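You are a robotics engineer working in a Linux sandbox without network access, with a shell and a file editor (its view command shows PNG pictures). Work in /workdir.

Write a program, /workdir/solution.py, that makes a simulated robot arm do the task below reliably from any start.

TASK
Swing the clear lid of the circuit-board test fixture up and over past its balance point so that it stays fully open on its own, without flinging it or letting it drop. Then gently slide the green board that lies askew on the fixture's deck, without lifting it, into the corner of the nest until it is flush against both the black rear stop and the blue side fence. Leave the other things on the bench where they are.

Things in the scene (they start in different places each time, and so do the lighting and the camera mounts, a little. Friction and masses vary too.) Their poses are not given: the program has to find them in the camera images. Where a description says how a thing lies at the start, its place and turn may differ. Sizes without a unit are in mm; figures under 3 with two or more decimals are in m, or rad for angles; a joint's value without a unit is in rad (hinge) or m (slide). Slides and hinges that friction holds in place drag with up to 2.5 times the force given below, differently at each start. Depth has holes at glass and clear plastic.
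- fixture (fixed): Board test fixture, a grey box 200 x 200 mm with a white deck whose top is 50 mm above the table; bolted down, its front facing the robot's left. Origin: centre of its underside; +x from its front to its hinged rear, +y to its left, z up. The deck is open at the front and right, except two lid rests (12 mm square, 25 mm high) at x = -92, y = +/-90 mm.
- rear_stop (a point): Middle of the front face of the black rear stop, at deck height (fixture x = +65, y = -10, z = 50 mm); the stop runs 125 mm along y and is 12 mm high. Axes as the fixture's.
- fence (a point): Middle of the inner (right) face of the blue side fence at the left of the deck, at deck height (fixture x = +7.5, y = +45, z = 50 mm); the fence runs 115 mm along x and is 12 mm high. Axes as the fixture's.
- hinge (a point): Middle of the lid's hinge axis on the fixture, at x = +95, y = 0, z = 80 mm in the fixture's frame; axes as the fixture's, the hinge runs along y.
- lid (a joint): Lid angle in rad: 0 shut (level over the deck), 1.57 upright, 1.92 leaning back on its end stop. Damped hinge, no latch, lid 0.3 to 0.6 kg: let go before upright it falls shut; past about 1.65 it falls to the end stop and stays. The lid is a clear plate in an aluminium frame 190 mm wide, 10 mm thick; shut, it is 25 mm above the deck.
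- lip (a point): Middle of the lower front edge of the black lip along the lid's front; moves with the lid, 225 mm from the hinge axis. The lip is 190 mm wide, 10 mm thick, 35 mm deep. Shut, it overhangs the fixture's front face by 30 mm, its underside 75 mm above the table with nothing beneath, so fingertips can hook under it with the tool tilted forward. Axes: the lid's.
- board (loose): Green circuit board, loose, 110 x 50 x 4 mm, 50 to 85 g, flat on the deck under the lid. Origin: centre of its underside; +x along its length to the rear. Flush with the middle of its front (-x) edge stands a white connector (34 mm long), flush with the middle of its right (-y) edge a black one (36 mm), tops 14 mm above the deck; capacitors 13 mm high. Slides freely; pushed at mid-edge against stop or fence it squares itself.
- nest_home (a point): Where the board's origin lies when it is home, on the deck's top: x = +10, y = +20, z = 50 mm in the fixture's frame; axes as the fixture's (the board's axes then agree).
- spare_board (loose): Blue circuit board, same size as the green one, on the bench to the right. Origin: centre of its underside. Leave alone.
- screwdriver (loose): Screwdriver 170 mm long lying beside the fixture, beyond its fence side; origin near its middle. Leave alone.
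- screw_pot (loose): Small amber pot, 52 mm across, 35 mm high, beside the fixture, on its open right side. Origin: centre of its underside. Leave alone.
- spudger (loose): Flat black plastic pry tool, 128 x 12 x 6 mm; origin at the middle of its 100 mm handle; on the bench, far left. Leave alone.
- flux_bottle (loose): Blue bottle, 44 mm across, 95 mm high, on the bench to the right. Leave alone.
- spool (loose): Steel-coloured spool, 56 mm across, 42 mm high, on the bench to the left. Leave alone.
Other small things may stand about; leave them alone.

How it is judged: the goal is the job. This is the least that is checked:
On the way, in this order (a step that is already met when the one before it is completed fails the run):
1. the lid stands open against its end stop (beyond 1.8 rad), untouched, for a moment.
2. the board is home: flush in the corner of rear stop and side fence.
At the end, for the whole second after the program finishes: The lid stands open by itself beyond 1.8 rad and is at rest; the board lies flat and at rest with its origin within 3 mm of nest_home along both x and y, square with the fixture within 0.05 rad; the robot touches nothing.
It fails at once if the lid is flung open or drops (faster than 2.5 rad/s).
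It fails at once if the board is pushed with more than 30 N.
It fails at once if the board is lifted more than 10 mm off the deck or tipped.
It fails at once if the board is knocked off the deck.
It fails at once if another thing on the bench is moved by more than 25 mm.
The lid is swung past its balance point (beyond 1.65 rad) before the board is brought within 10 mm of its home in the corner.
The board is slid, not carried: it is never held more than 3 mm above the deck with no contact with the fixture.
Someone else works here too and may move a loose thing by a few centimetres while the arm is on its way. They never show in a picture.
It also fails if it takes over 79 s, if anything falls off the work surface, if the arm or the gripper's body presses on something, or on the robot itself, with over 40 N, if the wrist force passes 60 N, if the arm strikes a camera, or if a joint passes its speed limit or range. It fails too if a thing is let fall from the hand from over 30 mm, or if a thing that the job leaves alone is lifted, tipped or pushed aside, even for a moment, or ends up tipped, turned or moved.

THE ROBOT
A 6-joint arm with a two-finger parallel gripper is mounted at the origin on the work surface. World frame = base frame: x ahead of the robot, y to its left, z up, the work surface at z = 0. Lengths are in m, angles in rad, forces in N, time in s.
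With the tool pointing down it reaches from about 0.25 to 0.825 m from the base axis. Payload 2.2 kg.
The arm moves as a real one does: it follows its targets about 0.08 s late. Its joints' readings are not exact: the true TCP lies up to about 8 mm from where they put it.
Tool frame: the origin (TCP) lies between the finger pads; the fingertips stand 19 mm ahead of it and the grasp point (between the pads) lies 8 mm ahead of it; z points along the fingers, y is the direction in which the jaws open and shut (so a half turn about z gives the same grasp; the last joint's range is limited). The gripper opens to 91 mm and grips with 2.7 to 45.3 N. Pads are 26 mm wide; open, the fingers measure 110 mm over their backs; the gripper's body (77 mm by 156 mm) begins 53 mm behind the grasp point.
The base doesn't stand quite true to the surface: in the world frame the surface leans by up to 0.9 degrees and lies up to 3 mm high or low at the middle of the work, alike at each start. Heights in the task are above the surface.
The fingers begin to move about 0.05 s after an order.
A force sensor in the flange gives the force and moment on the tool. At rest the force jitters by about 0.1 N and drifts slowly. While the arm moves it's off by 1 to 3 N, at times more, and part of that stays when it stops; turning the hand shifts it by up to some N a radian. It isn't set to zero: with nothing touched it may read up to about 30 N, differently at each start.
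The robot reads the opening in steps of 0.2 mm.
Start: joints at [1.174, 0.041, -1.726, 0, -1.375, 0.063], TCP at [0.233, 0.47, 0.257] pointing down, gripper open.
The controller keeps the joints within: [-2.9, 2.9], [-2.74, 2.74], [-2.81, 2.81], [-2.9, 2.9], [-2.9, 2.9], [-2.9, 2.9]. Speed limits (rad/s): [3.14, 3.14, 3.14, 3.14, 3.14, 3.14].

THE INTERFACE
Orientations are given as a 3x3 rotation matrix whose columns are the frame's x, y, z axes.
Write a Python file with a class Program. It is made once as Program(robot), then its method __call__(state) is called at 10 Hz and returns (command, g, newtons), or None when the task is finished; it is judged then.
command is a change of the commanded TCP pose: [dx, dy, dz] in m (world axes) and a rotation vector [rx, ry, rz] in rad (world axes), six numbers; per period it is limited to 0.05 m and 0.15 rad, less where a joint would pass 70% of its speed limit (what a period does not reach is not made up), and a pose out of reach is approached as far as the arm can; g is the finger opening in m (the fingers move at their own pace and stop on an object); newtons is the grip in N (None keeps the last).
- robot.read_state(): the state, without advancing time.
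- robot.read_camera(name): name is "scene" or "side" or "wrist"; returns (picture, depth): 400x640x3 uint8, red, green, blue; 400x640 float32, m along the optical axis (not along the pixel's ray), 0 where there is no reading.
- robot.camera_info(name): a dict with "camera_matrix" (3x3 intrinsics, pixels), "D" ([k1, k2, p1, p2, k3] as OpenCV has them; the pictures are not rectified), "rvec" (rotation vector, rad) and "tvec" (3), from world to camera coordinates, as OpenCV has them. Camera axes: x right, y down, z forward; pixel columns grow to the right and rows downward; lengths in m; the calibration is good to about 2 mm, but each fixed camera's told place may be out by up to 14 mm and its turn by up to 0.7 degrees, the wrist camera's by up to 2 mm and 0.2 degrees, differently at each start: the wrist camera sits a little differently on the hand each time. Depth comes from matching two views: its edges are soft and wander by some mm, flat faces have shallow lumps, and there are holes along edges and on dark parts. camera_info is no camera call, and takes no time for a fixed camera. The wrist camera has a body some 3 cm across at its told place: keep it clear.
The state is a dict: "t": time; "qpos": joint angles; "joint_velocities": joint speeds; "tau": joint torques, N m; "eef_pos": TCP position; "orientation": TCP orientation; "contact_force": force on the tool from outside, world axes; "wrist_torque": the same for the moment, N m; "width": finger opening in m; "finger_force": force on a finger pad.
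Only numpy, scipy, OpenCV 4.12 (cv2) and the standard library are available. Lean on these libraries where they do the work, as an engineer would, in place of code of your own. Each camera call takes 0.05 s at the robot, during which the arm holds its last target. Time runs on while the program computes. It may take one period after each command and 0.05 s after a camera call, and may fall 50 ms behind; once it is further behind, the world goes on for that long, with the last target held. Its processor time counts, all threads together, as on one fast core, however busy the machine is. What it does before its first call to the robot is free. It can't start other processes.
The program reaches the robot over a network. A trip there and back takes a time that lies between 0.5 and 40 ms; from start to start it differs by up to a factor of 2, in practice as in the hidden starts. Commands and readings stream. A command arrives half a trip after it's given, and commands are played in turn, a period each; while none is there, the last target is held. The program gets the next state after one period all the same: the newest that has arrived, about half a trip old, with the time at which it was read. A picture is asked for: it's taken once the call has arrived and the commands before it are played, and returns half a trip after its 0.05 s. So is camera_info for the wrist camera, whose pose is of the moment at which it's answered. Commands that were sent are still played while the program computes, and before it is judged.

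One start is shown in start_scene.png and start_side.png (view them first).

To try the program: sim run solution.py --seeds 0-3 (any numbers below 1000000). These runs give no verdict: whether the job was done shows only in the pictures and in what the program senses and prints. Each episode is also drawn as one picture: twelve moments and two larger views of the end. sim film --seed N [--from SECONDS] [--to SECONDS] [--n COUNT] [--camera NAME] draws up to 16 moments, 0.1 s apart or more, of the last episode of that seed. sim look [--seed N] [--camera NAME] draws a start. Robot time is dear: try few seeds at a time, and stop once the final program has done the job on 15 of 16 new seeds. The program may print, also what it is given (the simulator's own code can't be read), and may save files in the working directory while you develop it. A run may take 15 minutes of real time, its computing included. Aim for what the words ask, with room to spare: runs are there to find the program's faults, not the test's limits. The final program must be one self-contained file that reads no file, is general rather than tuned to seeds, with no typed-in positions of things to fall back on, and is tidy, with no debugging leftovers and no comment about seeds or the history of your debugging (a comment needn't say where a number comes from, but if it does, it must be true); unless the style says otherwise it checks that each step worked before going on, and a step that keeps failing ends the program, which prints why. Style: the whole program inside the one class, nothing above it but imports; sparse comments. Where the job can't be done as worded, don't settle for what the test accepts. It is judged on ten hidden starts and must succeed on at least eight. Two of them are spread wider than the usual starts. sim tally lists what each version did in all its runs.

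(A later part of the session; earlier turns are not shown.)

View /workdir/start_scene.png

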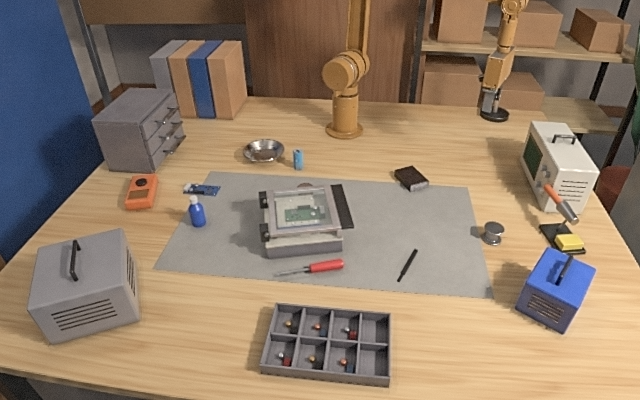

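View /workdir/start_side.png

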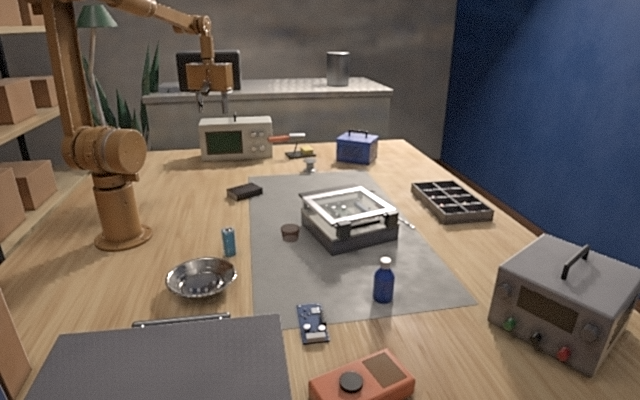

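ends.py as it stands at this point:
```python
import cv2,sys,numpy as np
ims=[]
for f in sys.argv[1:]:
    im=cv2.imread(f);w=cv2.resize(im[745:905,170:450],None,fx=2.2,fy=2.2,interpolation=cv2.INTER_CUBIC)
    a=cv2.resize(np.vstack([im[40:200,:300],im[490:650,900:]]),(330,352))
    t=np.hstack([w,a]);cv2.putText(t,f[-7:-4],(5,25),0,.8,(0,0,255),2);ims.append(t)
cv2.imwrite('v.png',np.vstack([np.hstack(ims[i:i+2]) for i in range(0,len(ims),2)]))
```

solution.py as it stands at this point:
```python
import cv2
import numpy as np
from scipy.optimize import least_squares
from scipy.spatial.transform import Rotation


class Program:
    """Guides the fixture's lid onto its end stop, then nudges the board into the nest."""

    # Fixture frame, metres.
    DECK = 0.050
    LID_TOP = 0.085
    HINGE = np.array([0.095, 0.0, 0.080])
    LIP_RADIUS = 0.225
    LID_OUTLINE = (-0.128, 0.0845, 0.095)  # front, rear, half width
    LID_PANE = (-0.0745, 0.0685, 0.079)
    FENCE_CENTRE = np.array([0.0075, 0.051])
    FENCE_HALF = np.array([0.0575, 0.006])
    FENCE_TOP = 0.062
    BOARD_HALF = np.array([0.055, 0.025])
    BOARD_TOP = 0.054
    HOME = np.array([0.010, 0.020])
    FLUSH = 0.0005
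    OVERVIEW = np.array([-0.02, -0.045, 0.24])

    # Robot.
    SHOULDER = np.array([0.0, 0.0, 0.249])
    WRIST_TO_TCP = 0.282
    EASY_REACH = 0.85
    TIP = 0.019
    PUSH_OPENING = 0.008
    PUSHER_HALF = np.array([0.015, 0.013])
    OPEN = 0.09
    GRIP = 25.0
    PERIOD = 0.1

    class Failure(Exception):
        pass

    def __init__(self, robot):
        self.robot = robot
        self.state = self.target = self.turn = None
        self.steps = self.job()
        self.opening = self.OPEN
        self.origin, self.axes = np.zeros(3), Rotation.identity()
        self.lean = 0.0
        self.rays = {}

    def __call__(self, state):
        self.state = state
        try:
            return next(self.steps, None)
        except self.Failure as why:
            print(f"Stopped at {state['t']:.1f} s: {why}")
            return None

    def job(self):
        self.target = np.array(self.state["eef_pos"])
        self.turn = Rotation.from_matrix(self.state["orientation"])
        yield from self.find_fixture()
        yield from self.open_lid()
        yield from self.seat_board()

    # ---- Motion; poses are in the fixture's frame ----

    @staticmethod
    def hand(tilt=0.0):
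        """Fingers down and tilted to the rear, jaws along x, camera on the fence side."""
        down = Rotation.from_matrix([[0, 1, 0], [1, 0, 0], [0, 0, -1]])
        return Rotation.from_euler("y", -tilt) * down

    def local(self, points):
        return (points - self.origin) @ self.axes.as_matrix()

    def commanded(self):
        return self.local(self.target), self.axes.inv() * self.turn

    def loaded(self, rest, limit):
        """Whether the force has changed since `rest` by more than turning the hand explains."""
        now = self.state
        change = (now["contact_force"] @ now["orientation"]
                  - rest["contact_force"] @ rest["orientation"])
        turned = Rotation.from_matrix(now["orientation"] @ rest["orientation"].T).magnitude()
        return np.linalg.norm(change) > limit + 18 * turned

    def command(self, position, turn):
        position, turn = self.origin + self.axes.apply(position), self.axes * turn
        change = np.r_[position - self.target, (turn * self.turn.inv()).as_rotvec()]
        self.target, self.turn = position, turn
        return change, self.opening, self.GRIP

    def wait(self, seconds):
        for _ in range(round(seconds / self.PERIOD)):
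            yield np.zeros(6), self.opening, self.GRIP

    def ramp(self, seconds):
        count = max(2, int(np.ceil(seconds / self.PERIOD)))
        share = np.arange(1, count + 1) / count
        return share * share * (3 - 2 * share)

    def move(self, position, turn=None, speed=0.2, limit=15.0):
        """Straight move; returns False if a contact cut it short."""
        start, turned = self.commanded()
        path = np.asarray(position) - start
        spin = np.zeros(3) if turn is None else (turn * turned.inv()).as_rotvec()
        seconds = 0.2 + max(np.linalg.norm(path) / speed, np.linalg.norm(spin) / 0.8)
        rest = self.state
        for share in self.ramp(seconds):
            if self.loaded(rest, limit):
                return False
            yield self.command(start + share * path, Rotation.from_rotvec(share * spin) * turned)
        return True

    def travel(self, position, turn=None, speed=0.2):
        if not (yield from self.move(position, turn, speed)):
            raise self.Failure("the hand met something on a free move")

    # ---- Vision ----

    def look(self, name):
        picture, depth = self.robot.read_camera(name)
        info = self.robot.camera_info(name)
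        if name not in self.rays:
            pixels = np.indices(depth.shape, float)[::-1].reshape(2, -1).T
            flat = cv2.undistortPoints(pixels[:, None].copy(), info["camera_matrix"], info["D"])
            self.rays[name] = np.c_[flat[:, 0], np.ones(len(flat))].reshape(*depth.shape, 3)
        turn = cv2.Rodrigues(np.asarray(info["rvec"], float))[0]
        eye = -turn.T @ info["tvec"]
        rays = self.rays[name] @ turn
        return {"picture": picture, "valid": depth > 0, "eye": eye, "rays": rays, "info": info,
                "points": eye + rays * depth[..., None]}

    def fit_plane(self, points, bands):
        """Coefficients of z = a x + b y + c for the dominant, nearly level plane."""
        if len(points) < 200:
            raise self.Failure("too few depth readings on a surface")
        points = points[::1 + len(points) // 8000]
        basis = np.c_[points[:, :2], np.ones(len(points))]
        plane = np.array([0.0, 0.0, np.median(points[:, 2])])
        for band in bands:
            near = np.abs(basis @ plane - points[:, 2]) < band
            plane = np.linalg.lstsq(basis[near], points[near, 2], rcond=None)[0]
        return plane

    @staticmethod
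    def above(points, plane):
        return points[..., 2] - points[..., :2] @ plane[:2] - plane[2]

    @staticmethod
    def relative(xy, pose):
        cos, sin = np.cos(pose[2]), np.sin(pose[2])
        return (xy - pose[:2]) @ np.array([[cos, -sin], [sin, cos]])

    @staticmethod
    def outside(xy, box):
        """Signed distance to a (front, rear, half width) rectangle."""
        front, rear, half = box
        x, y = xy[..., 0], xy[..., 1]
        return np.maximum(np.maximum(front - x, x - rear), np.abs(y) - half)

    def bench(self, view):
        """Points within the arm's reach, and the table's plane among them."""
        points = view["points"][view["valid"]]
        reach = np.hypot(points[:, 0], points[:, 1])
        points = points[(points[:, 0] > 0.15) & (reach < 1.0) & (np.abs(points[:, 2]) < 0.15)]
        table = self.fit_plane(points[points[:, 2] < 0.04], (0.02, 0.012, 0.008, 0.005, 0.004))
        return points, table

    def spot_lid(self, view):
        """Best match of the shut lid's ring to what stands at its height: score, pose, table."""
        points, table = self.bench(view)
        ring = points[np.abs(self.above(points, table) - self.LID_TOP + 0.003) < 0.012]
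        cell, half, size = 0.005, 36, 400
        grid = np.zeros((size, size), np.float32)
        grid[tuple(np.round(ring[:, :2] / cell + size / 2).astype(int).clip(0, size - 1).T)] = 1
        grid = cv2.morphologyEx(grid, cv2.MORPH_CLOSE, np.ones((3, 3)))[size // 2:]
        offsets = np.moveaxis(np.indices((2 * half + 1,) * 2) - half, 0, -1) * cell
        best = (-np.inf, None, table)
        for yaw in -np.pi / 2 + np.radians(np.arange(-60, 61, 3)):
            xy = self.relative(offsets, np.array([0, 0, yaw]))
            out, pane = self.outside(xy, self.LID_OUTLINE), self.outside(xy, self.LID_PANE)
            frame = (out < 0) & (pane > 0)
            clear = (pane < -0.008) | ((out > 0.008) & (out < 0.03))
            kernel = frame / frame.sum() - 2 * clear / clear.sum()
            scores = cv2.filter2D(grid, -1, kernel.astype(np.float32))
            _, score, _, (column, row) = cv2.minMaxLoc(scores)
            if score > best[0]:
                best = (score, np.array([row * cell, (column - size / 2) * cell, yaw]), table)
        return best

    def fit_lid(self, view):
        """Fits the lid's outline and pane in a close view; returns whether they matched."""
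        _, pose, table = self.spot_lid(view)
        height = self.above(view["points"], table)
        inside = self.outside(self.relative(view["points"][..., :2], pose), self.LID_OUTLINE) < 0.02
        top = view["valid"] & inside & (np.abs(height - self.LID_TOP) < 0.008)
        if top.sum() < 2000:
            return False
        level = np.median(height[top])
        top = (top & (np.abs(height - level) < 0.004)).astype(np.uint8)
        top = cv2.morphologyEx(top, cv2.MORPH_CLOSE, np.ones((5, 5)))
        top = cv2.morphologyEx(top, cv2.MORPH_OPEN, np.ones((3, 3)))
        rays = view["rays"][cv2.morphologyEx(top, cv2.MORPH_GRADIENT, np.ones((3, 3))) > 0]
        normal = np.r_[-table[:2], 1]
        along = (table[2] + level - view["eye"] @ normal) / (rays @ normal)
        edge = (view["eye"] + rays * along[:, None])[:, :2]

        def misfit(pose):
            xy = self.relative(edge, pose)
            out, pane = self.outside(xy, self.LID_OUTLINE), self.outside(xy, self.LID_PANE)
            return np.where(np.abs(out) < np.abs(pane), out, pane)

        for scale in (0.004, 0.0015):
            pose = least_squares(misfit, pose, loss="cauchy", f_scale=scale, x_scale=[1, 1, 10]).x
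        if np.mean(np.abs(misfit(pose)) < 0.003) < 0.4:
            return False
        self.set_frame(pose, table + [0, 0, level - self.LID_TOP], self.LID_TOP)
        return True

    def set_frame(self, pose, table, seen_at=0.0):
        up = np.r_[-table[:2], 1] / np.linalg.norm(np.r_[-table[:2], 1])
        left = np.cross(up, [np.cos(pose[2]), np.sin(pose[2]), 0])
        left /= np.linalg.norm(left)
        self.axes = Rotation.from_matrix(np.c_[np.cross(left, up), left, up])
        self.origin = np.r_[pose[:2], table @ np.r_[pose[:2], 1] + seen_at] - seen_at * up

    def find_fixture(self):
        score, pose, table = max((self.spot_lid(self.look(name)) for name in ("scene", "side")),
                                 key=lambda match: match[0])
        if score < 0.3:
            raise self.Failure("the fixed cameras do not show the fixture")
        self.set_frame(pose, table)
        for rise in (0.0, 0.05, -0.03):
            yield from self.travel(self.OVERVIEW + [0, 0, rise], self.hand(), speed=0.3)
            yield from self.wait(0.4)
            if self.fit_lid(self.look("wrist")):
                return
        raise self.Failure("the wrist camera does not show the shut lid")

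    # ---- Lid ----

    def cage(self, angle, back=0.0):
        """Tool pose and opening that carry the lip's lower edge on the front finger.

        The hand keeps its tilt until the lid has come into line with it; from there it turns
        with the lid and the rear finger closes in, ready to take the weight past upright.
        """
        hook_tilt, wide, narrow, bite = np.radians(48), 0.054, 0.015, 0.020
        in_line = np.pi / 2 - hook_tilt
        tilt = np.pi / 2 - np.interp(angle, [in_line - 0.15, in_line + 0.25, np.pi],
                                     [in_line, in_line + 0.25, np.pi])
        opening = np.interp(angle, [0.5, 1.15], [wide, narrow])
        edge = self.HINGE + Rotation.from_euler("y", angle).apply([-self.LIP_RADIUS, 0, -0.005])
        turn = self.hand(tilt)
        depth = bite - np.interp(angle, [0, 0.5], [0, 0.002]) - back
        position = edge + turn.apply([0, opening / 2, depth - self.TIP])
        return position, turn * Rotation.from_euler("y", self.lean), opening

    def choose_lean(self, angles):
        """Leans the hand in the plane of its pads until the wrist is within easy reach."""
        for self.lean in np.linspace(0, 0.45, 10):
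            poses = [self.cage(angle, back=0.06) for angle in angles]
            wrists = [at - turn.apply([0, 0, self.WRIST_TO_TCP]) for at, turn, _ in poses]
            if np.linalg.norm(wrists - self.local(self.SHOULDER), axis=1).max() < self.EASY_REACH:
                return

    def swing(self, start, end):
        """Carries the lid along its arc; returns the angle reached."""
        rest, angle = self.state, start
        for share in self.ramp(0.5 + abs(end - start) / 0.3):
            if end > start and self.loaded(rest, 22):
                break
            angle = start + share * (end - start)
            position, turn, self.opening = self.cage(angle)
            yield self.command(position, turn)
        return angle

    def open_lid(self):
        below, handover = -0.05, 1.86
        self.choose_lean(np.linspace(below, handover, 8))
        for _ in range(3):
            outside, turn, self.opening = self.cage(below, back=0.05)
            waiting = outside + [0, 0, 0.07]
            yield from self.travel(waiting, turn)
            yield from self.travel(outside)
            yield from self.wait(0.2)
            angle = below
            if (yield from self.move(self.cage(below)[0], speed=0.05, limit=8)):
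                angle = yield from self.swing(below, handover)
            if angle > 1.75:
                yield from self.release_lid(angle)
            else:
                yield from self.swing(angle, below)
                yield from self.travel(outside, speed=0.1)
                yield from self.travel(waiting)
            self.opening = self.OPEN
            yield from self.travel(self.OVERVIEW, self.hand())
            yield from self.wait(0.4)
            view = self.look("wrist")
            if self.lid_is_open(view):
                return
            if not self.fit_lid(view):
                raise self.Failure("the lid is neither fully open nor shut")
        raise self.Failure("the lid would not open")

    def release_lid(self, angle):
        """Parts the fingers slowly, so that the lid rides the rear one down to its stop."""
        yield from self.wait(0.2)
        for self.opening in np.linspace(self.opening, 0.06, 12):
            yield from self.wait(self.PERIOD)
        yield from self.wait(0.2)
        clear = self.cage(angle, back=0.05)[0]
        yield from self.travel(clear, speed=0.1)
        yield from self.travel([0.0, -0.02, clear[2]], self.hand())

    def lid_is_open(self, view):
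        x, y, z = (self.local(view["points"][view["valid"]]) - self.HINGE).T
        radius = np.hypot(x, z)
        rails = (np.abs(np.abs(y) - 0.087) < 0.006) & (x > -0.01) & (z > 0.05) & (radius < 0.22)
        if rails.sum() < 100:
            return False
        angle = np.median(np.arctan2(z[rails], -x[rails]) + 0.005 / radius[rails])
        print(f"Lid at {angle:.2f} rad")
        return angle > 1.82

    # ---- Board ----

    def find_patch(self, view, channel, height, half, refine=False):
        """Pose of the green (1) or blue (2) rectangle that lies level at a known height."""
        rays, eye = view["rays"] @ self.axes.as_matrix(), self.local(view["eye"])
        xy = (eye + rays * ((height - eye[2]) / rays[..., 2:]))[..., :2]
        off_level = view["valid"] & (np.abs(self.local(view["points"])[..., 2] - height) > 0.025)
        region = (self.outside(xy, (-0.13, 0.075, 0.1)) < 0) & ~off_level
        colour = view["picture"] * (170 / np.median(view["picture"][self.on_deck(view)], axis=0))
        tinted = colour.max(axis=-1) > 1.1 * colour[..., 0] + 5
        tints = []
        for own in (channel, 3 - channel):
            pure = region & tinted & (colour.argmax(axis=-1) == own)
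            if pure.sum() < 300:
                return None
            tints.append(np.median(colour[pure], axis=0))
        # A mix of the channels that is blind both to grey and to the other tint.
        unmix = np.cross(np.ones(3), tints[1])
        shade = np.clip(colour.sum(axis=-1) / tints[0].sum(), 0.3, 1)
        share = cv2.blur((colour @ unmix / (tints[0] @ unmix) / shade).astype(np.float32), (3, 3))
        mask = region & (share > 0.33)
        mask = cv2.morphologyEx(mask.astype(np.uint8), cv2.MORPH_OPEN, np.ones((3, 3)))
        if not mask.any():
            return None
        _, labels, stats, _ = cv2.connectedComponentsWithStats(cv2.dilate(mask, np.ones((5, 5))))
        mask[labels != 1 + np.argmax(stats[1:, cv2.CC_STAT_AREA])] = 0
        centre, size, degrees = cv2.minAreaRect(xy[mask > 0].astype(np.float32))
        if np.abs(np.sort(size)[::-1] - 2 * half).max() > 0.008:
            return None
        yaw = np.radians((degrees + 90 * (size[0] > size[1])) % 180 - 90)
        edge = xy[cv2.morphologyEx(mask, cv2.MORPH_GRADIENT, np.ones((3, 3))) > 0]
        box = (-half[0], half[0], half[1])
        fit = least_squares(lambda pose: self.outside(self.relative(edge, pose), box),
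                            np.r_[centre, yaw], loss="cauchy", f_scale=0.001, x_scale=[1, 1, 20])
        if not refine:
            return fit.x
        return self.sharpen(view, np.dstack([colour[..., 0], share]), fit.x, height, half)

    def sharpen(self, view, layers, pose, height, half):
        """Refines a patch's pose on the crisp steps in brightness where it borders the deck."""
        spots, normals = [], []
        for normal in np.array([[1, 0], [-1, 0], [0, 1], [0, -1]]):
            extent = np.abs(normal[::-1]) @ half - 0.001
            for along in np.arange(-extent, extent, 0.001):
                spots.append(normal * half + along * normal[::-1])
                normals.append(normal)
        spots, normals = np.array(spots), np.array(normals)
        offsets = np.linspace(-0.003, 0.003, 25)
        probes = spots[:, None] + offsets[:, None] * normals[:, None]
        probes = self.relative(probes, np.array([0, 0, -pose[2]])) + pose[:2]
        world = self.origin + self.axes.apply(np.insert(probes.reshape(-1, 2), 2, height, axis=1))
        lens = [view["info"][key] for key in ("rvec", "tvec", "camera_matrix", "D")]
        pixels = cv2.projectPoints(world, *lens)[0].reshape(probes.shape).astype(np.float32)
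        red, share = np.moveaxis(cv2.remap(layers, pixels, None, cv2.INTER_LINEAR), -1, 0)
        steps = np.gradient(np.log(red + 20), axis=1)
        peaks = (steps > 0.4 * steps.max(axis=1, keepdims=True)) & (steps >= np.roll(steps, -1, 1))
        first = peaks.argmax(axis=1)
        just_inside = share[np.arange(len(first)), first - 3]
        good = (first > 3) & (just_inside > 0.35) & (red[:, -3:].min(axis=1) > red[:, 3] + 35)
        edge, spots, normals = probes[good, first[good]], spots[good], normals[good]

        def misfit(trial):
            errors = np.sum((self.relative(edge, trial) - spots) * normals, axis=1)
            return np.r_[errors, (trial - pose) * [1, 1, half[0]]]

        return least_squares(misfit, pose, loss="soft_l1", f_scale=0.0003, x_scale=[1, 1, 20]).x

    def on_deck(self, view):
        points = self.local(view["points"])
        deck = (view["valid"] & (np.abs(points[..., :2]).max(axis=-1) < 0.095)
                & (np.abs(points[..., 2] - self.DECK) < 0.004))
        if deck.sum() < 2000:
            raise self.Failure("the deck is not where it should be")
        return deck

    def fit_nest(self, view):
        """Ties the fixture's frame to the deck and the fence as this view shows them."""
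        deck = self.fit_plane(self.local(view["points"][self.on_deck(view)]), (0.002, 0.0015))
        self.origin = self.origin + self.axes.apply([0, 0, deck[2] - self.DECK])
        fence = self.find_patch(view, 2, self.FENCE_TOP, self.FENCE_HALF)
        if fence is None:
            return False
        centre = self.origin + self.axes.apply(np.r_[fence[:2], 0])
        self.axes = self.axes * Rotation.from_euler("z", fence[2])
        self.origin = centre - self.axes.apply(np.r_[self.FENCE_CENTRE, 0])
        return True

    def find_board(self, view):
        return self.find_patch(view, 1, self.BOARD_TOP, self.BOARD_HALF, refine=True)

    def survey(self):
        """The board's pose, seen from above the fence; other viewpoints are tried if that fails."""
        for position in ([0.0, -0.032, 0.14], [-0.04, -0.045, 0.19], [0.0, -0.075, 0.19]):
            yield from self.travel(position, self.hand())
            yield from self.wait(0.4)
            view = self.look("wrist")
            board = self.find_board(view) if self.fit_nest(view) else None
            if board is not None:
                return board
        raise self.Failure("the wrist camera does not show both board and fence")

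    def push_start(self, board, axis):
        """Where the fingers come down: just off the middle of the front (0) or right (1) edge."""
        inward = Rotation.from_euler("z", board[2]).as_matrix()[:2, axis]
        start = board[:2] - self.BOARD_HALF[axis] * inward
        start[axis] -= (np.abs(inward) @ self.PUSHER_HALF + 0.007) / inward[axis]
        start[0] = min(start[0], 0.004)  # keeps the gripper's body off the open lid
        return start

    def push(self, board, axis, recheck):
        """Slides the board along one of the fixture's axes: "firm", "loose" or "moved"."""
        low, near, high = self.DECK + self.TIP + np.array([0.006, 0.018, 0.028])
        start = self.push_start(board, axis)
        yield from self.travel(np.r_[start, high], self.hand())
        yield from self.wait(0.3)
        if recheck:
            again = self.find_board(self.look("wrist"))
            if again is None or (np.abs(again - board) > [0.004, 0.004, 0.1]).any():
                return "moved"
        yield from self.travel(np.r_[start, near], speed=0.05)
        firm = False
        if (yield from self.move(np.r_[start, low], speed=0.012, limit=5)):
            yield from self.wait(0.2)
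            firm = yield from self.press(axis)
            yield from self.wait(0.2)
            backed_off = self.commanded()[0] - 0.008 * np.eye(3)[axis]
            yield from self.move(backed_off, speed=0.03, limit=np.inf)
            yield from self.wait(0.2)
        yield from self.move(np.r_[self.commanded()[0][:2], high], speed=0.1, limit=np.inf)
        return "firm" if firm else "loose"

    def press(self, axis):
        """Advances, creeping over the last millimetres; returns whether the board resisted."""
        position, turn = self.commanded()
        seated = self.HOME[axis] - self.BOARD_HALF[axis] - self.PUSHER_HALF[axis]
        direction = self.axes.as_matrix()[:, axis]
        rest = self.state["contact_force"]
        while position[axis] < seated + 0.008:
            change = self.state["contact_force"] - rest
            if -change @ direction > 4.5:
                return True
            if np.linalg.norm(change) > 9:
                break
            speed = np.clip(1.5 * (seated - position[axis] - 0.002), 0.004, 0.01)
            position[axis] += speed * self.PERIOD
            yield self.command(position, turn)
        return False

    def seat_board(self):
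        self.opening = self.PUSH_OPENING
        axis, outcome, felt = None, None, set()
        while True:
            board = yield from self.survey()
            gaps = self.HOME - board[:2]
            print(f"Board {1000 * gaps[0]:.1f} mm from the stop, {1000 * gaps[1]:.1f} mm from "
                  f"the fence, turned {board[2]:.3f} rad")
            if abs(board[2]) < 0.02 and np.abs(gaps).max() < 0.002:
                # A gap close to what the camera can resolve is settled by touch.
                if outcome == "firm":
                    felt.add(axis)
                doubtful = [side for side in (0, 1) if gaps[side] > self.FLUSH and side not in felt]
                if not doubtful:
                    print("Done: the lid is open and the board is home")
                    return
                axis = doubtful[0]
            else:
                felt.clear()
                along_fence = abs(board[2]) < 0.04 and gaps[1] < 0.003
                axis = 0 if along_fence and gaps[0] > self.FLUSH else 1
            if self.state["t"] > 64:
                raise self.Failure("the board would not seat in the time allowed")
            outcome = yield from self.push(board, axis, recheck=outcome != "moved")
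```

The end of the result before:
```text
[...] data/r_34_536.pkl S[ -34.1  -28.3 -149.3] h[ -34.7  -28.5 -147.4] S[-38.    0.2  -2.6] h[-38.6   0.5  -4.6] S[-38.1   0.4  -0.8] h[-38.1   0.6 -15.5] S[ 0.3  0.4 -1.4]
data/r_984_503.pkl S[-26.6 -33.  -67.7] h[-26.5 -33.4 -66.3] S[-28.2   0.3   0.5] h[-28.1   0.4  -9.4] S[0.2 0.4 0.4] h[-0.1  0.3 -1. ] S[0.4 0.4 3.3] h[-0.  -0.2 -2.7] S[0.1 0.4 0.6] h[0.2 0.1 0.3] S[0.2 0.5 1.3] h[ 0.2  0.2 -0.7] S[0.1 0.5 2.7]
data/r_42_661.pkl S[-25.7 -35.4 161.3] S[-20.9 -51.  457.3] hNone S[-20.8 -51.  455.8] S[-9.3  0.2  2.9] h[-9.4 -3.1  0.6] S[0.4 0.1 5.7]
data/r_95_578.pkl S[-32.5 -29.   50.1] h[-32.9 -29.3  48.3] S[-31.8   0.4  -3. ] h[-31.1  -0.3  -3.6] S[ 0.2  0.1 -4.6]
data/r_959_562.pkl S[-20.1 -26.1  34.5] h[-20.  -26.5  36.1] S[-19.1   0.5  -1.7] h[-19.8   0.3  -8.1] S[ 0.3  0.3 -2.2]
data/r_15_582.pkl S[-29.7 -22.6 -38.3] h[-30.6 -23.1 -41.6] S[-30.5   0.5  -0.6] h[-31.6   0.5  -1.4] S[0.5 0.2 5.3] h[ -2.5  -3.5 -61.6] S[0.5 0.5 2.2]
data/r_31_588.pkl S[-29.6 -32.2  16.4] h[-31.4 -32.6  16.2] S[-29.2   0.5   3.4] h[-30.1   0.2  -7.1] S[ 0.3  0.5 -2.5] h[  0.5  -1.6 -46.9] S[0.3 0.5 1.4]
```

```bash
cd /workdir; sed -i 's/FLUSH = 0.0005/FLUSH = 0.0002/' solution.py; sim run solution.py --seeds 200-207 | tee run_a.txt | grep -v -e drawn -e printed; python3 ends.py $(grep -o '/workdir/pics/.*png' run_a.txt)
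```

View /workdir/v.png

```text
seed 200: ran (42.38 s, 1.19 s of it while the program computed)
  peaks (forces smoothed over 0.04 s; joint_speed as a share of its limit): {'wrist_N': 8.62, 'joint_speed': 0.27}
    Lid at 1.91 rad
    Board 26.8 mm from the stop, 26.2 mm from the fence, turned -0.057 rad
    Board 28.2 mm from the stop, -0.6 mm from the fence, turned -0.001 rad
    Board -0.2 mm from the stop, -0.7 mm from the fence, turned -0.001 rad
    Done: the lid is open and the board is home
seed 201: ran (41.43 s, 1.19 s of it while the program computed)
  peaks (forces smoothed over 0.04 s; joint_speed as a share of its limit): {'wrist_N': 8.73, 'joint_speed': 0.27}
    Lid at 1.92 rad
    Board 24.9 mm from the stop, 26.8 mm from the fence, turned 0.020 rad
    Board 24.3 mm from the stop, -0.1 mm from the fence, turned 0.002 rad
    Board -0.1 mm from the stop, -0.0 mm from the fence, turned 0.003 rad
    Done: the lid is open and the board is home
seed 202: ran (50.39 s, 1.36 s of it while the program computed)
  peaks (forces smoothed over 0.04 s; joint_speed as a share of its limit): {'wrist_N': 10.18, 'joint_speed': 0.3}
    Lid at 1.92 rad
    Board 31.5 mm from the stop, 28.5 mm from the fence, turned 0.147 rad
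    Board 27.5 mm from the stop, -0.2 mm from the fence, turned 0.003 rad
    Board -0.1 mm from the stop, 0.3 mm from the fence, turned 0.004 rad
    Board 0.1 mm from the stop, -0.3 mm from the fence, turned -0.001 rad
    Done: the lid is open and the board is home
seed 203: ran (42.07 s, 1.16 s of it while the program computed)
  peaks (forces smoothed over 0.04 s; joint_speed as a share of its limit): {'wrist_N': 8.85, 'joint_speed': 0.31}
    Lid at 1.92 rad
    Board 30.6 mm from the stop, 20.9 mm from the fence, turned -0.028 rad
    Board 31.3 mm from the stop, -0.5 mm from the fence, turned -0.000 rad
    Board -0.5 mm from the stop, -0.5 mm from the fence, turned 0.004 rad
    Done: the lid is open and the board is home
seed 204: ran (43.74 s, 1.18 s of it while the program computed)
  peaks (forces smoothed over 0.04 s; joint_speed as a share of its limit): {'wrist_N': 7.99, 'joint_speed': 0.27}
    Lid at 1.92 rad
    Board 35.5 mm from the stop, 32.3 mm from the fence, turned -0.098 rad
    Board 38.1 mm from the stop, -0.5 mm from the fence, turned 0.001 rad
    Board -0.3 mm from the stop, -0.3 mm from the fence, turned 0.002 rad
    Done: the lid is open and the board is home
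seed 205: ran (43.73 s, 1.16 s of it while the program computed)
  peaks (forces smoothed over 0.04 s; joint_speed as a share of its limit): {'wrist_N': 8.88, 'joint_speed': 0.31}
    Lid at 1.92 rad
    Board 28.9 mm from the stop, 33.0 mm from the fence, turned -0.177 rad
    Board 33.5 mm from the stop, -0.7 mm from the fence, turned 0.004 rad
    Board -0.5 mm from the stop, -0.3 mm from the fence, turned 0.004 rad
    Done: the lid is open and the board is home
seed 206: ran (41.71 s, 1.13 s of it while the program computed)
  peaks (forces smoothed over 0.04 s; joint_speed as a share of its limit): {'wrist_N': 9.26, 'joint_speed': 0.32}
    Lid at 1.92 rad
    Board 21.3 mm from the stop, 33.7 mm from the fence, turned 0.159 rad
    Board 17.5 mm from the stop, -0.4 mm from the fence, turned -0.001 rad
    Board -0.2 mm from the stop, -0.3 mm from the fence, turned -0.001 rad
    Done: the lid is open and the board is home
seed 207: ran (41.59 s, 1.12 s of it while the program computed)
  peaks (forces smoothed over 0.04 s; joint_speed as a share of its limit): {'wrist_N': 9.39, 'joint_speed': 0.31}
    Lid at 1.92 rad
    Board 23.0 mm from the stop, 27.7 mm from the fence, turned -0.094 rad
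    Board 25.4 mm from the stop, -0.4 mm from the fence, turned -0.003 rad
    Board -0.1 mm from the stop, -0.1 mm from the fence, turned -0.002 rad
    Done: the lid is open and the board is home
8 run
```

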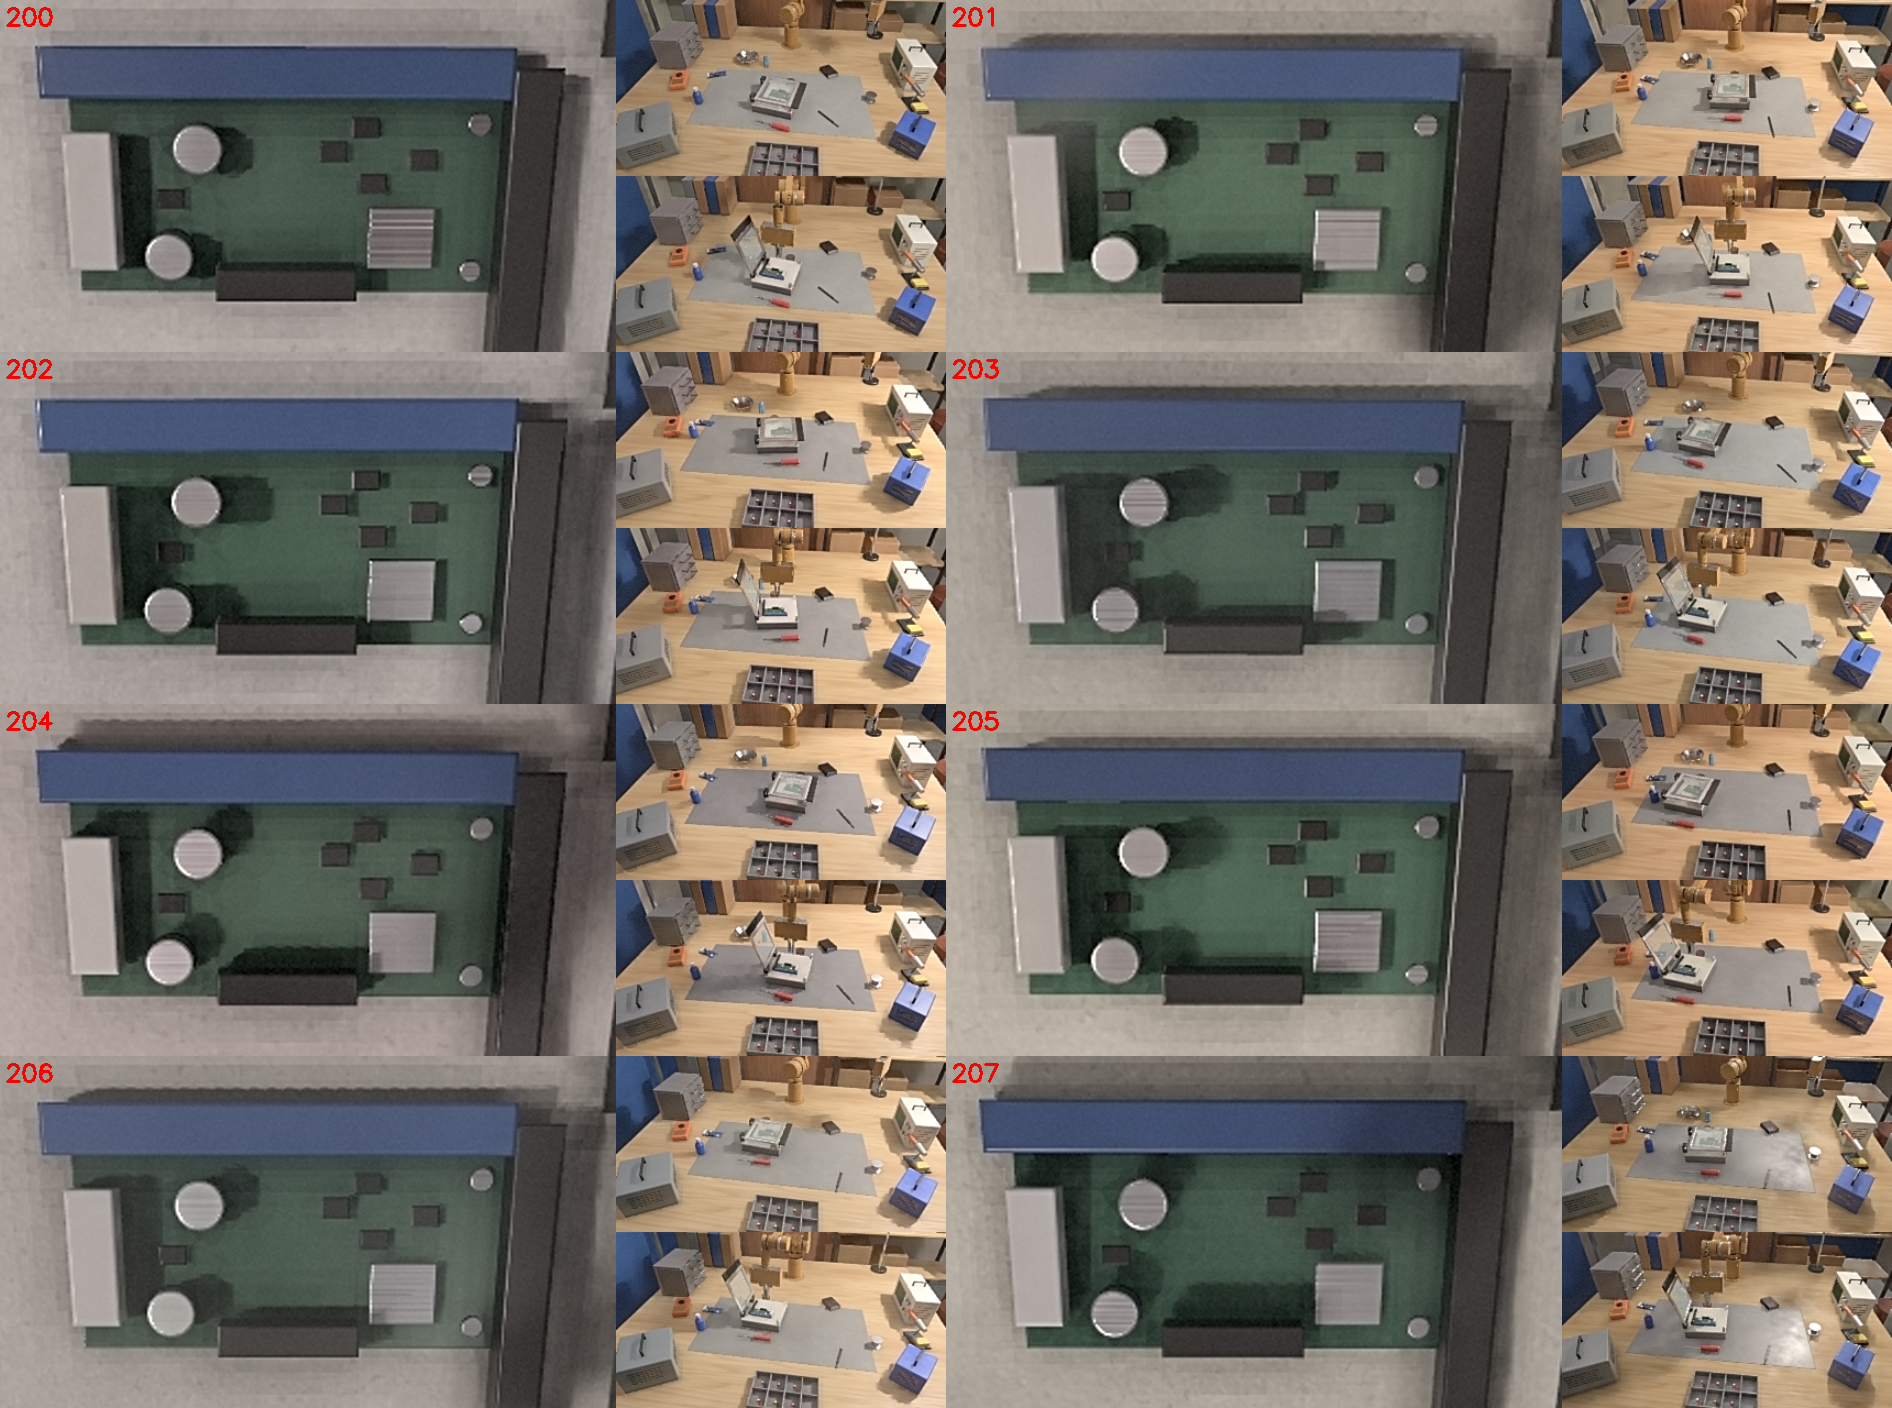

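```bash
cd /workdir; sim run solution.py --seeds 208-215 | tee run_b.txt | grep -v -e drawn -e printed; python3 ends.py $(grep -o '/workdir/pics/.*png' run_b.txt); sim tally; sim film --seed 205 --from 11.5 --to 16 --n 16 --camera side
```

View /workdir/v.png

```text
seed 208: ran (40.6 s, 1.18 s of it while the program computed)
  peaks (forces smoothed over 0.04 s; joint_speed as a share of its limit): {'wrist_N': 8.69, 'joint_speed': 0.29}
    Lid at 1.91 rad
    Board 21.0 mm from the stop, 22.2 mm from the fence, turned 0.196 rad
    Board 16.4 mm from the stop, -0.4 mm from the fence, turned -0.001 rad
    Board -0.4 mm from the stop, -0.1 mm from the fence, turned 0.001 rad
    Done: the lid is open and the board is home
seed 209: ran (41.96 s, 1.2 s of it while the program computed)
  peaks (forces smoothed over 0.04 s; joint_speed as a share of its limit): {'wrist_N': 8.99, 'joint_speed': 0.27}
    Lid at 1.91 rad
    Board 33.8 mm from the stop, 23.5 mm from the fence, turned 0.091 rad
    Board 31.5 mm from the stop, -0.2 mm from the fence, turned 0.005 rad
    Board -1.2 mm from the stop, -0.2 mm from the fence, turned 0.002 rad
    Done: the lid is open and the board is home
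seed 210: ran (42.6 s, 1.17 s of it while the program computed)
  peaks (forces smoothed over 0.04 s; joint_speed as a share of its limit): {'wrist_N': 9.54, 'joint_speed': 0.27}
    Lid at 1.92 rad
    Board 35.5 mm from the stop, 25.9 mm from the fence, turned -0.015 rad
    Board 36.0 mm from the stop, -0.4 mm from the fence, turned -0.003 rad
    Board -0.3 mm from the stop, -0.4 mm from the fence, turned 0.003 rad
    Done: the lid is open and the board is home
seed 211: ran (41.68 s, 1.25 s of it while the program computed)
  peaks (forces smoothed over 0.04 s; joint_speed as a share of its limit): {'wrist_N': 8.19, 'joint_speed': 0.3}
    Lid at 1.92 rad
    Board 30.9 mm from the stop, 18.9 mm from the fence, turned 0.027 rad
    Board 30.7 mm from the stop, -0.5 mm from the fence, turned -0.001 rad
    Board -0.2 mm from the stop, 0.1 mm from the fence, turned 0.000 rad
    Done: the lid is open and the board is home
seed 212: ran (51.75 s, 1.33 s of it while the program computed)
  peaks (forces smoothed over 0.04 s; joint_speed as a share of its limit): {'wrist_N': 9.06, 'joint_speed': 0.35}
    Lid at 1.92 rad
    Board 33.2 mm from the stop, 33.4 mm from the fence, turned 0.060 rad
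    Board 32.6 mm from the stop, 0.1 mm from the fence, turned -0.001 rad
    Board 0.1 mm from the stop, 0.3 mm from the fence, turned 0.001 rad
    Board -0.1 mm from the stop, 0.0 mm from the fence, turned 0.005 rad
    Done: the lid is open and the board is home
seed 213: ran (42.09 s, 1.16 s of it while the program computed)
  peaks (forces smoothed over 0.04 s; joint_speed as a share of its limit): {'wrist_N': 8.05, 'joint_speed': 0.28}
    Lid at 1.92 rad
    Board 29.4 mm from the stop, 21.6 mm from the fence, turned -0.182 rad
    Board 34.3 mm from the stop, -0.1 mm from the fence, turned 0.000 rad
    Board -0.2 mm from the stop, 0.0 mm from the fence, turned 0.001 rad
    Done: the lid is open and the board is home
seed 214: ran (42.52 s, 1.18 s of it while the program computed)
  peaks (forces smoothed over 0.04 s; joint_speed as a share of its limit): {'wrist_N': 8.39, 'joint_speed': 0.43}
    Lid at 1.92 rad
    Board 28.0 mm from the stop, 21.7 mm from the fence, turned -0.210 rad
    Board 33.6 mm from the stop, -0.3 mm from the fence, turned -0.002 rad
    Board -0.5 mm from the stop, -0.7 mm from the fence, turned 0.003 rad
    Done: the lid is open and the board is home
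seed 215: ran (43.03 s, 1.15 s of it while the program computed)
  peaks (forces smoothed over 0.04 s; joint_speed as a share of its limit): {'wrist_N': 7.7, 'joint_speed': 0.35}
    Lid at 1.92 rad
    Board 27.2 mm from the stop, 34.0 mm from the fence, turned 0.035 rad
    Board 27.4 mm from the stop, -0.2 mm from the fence, turned -0.002 rad
    Board -0.3 mm from the stop, -0.2 mm from the fence, turned 0.004 rad
    Done: the lid is open and the board is home
8 run
version 1, probe.py: 3 runs, on seeds 0-2; peak wrist force 0 N, highest fall 0 mm, largest shift of a thing to be left alone 0 mm
version 2, probe.py: 2 runs, on seeds 0-1; peak wrist force 1 N, highest fall 0 mm, largest shift of a thing to be left alone 0 mm
version 3, dev.py: 2 runs, on seeds 0-1; peak wrist force 7 N, highest fall 0 mm, largest shift of a thing to be left alone 0 mm
version 4, dev.py: 2 runs, on seeds 2-3; peak wrist force 10 N, highest fall 0 mm, largest shift of a thing to be left alone 0 mm
version 5, dev.py: 4 runs, on seeds 15-18; peak wrist force 10 N, highest fall 0 mm, largest shift of a thing to be left alone 0 mm
version 6, dev.py: 1 runs, on seeds 15; peak wrist force 9 N, highest fall 0 mm, largest shift of a thing to be left alone 0 mm
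version 7, dev_lean.py: 1 runs, on seeds 16; peak wrist force 8 N, highest fall 0 mm, largest shift of a thing to be left alone 0 mm
version 8, dev_askew.py: 2 runs, on seeds 2,16; peak wrist force 16 N, highest fall 0 mm, largest shift of a thing to be left alone 0 mm
version 9, solution.py: 8 runs, on seeds 100-107; peak wrist force 10 N, highest fall 0 mm, largest shift of a thing to be left alone 0 mm
version 10, dev.py: 2 runs, on seeds 104-105; peak wrist force 9 N, highest fall 0 mm, largest shift of a thing to be left alone 0 mm
version 11, solution.py as it stands: 16 runs, on seeds 200-215; peak wrist force 10 N, highest fall 0 mm, largest shift of a thing to be left alone 0 mm
picture: /workdir/pics/part_1_205.png
```

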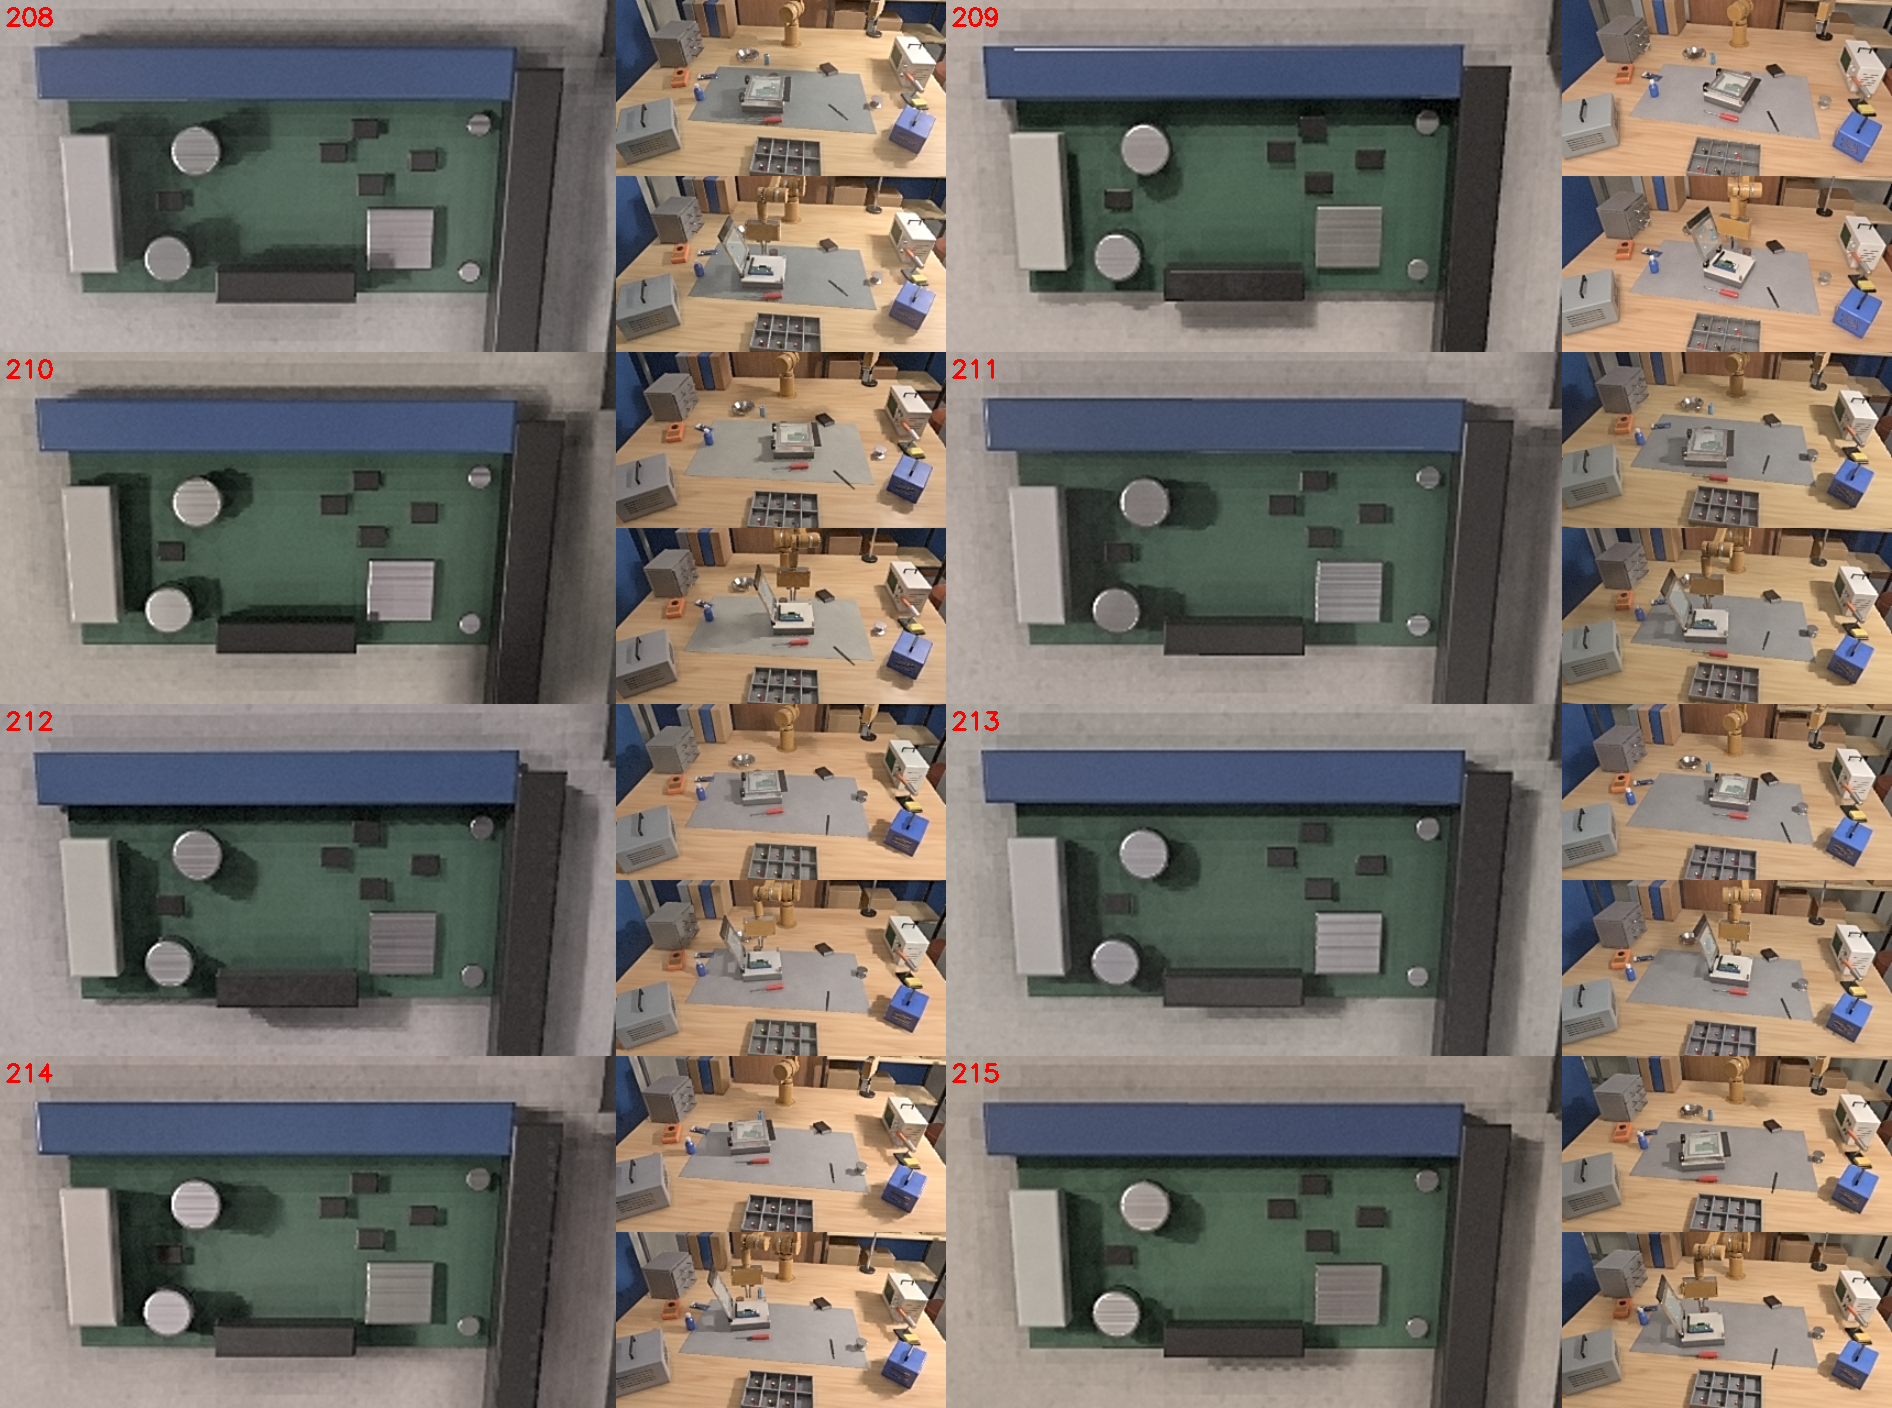

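View /workdir/pics/part_1_205.png

```bash
cd /workdir; grep -n -e '#' -e print solution.py; head -8 solution.py
```

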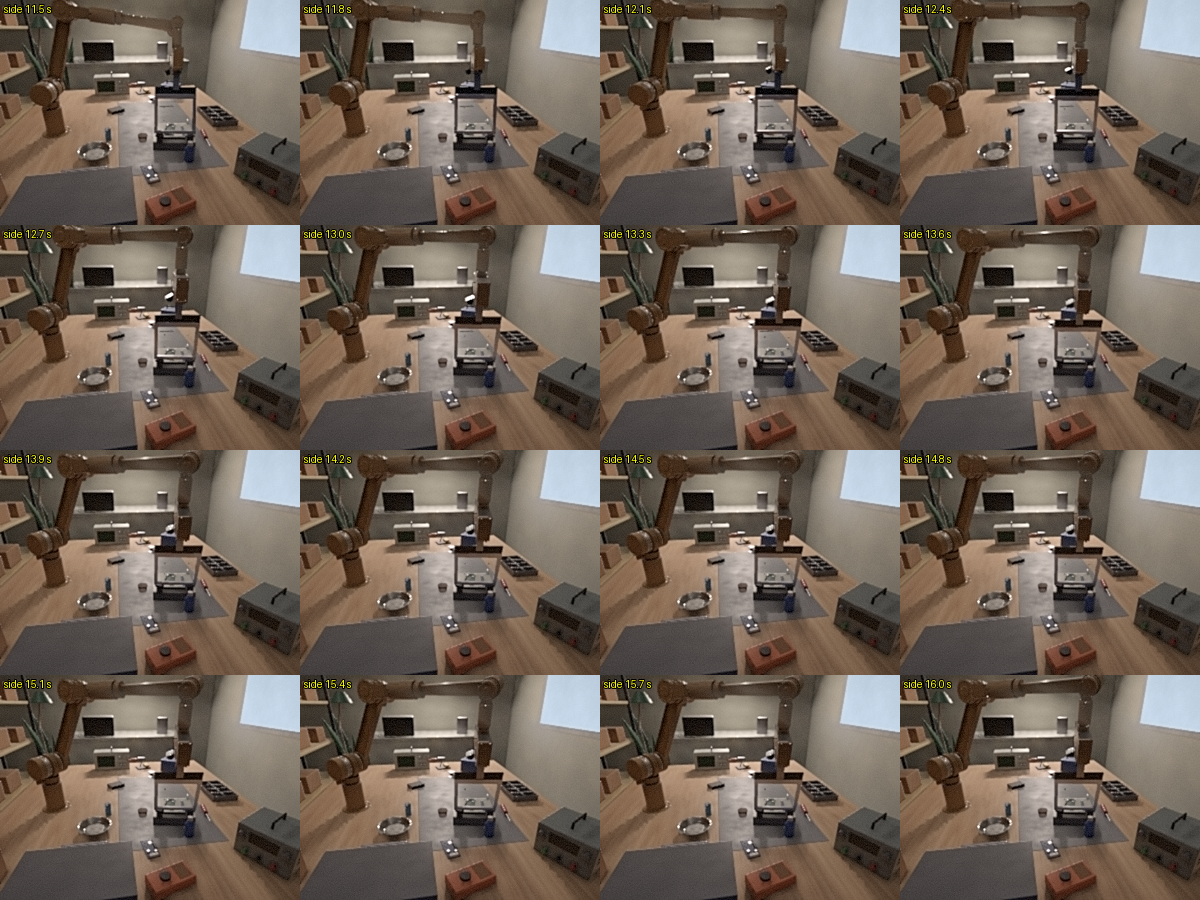

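```text
10:    # Fixture frame, metres.
15:    LID_OUTLINE = (-0.128, 0.0845, 0.095)  # front, rear, half width
26:    # Robot.
54:            print(f"Stopped at {state['t']:.1f} s: {why}")
64:    # ---- Motion; poses are in the fixture's frame ----
118:    # ---- Vision ----
240:    # ---- Lid ----
323:        print(f"Lid at {angle:.2f} rad")
326:    # ---- Board ----
342:        # A mix of the channels that is blind both to grey and to the other tint.
432:        start[0] = min(start[0], 0.004)  # keeps the gripper's body off the open lid
480:            print(f"Board {1000 * gaps[0]:.1f} mm from the stop, {1000 * gaps[1]:.1f} mm from "
483:                # A gap close to what the camera can resolve is settled by touch.
488:                    print("Done: the lid is open and the board is home")
import cv2
import numpy as np
from scipy.optimize import least_squares
from scipy.spatial.transform import Rotation


class Program:
    """Guides the fixture's lid onto its end stop, then nudges the board into the nest."""
```

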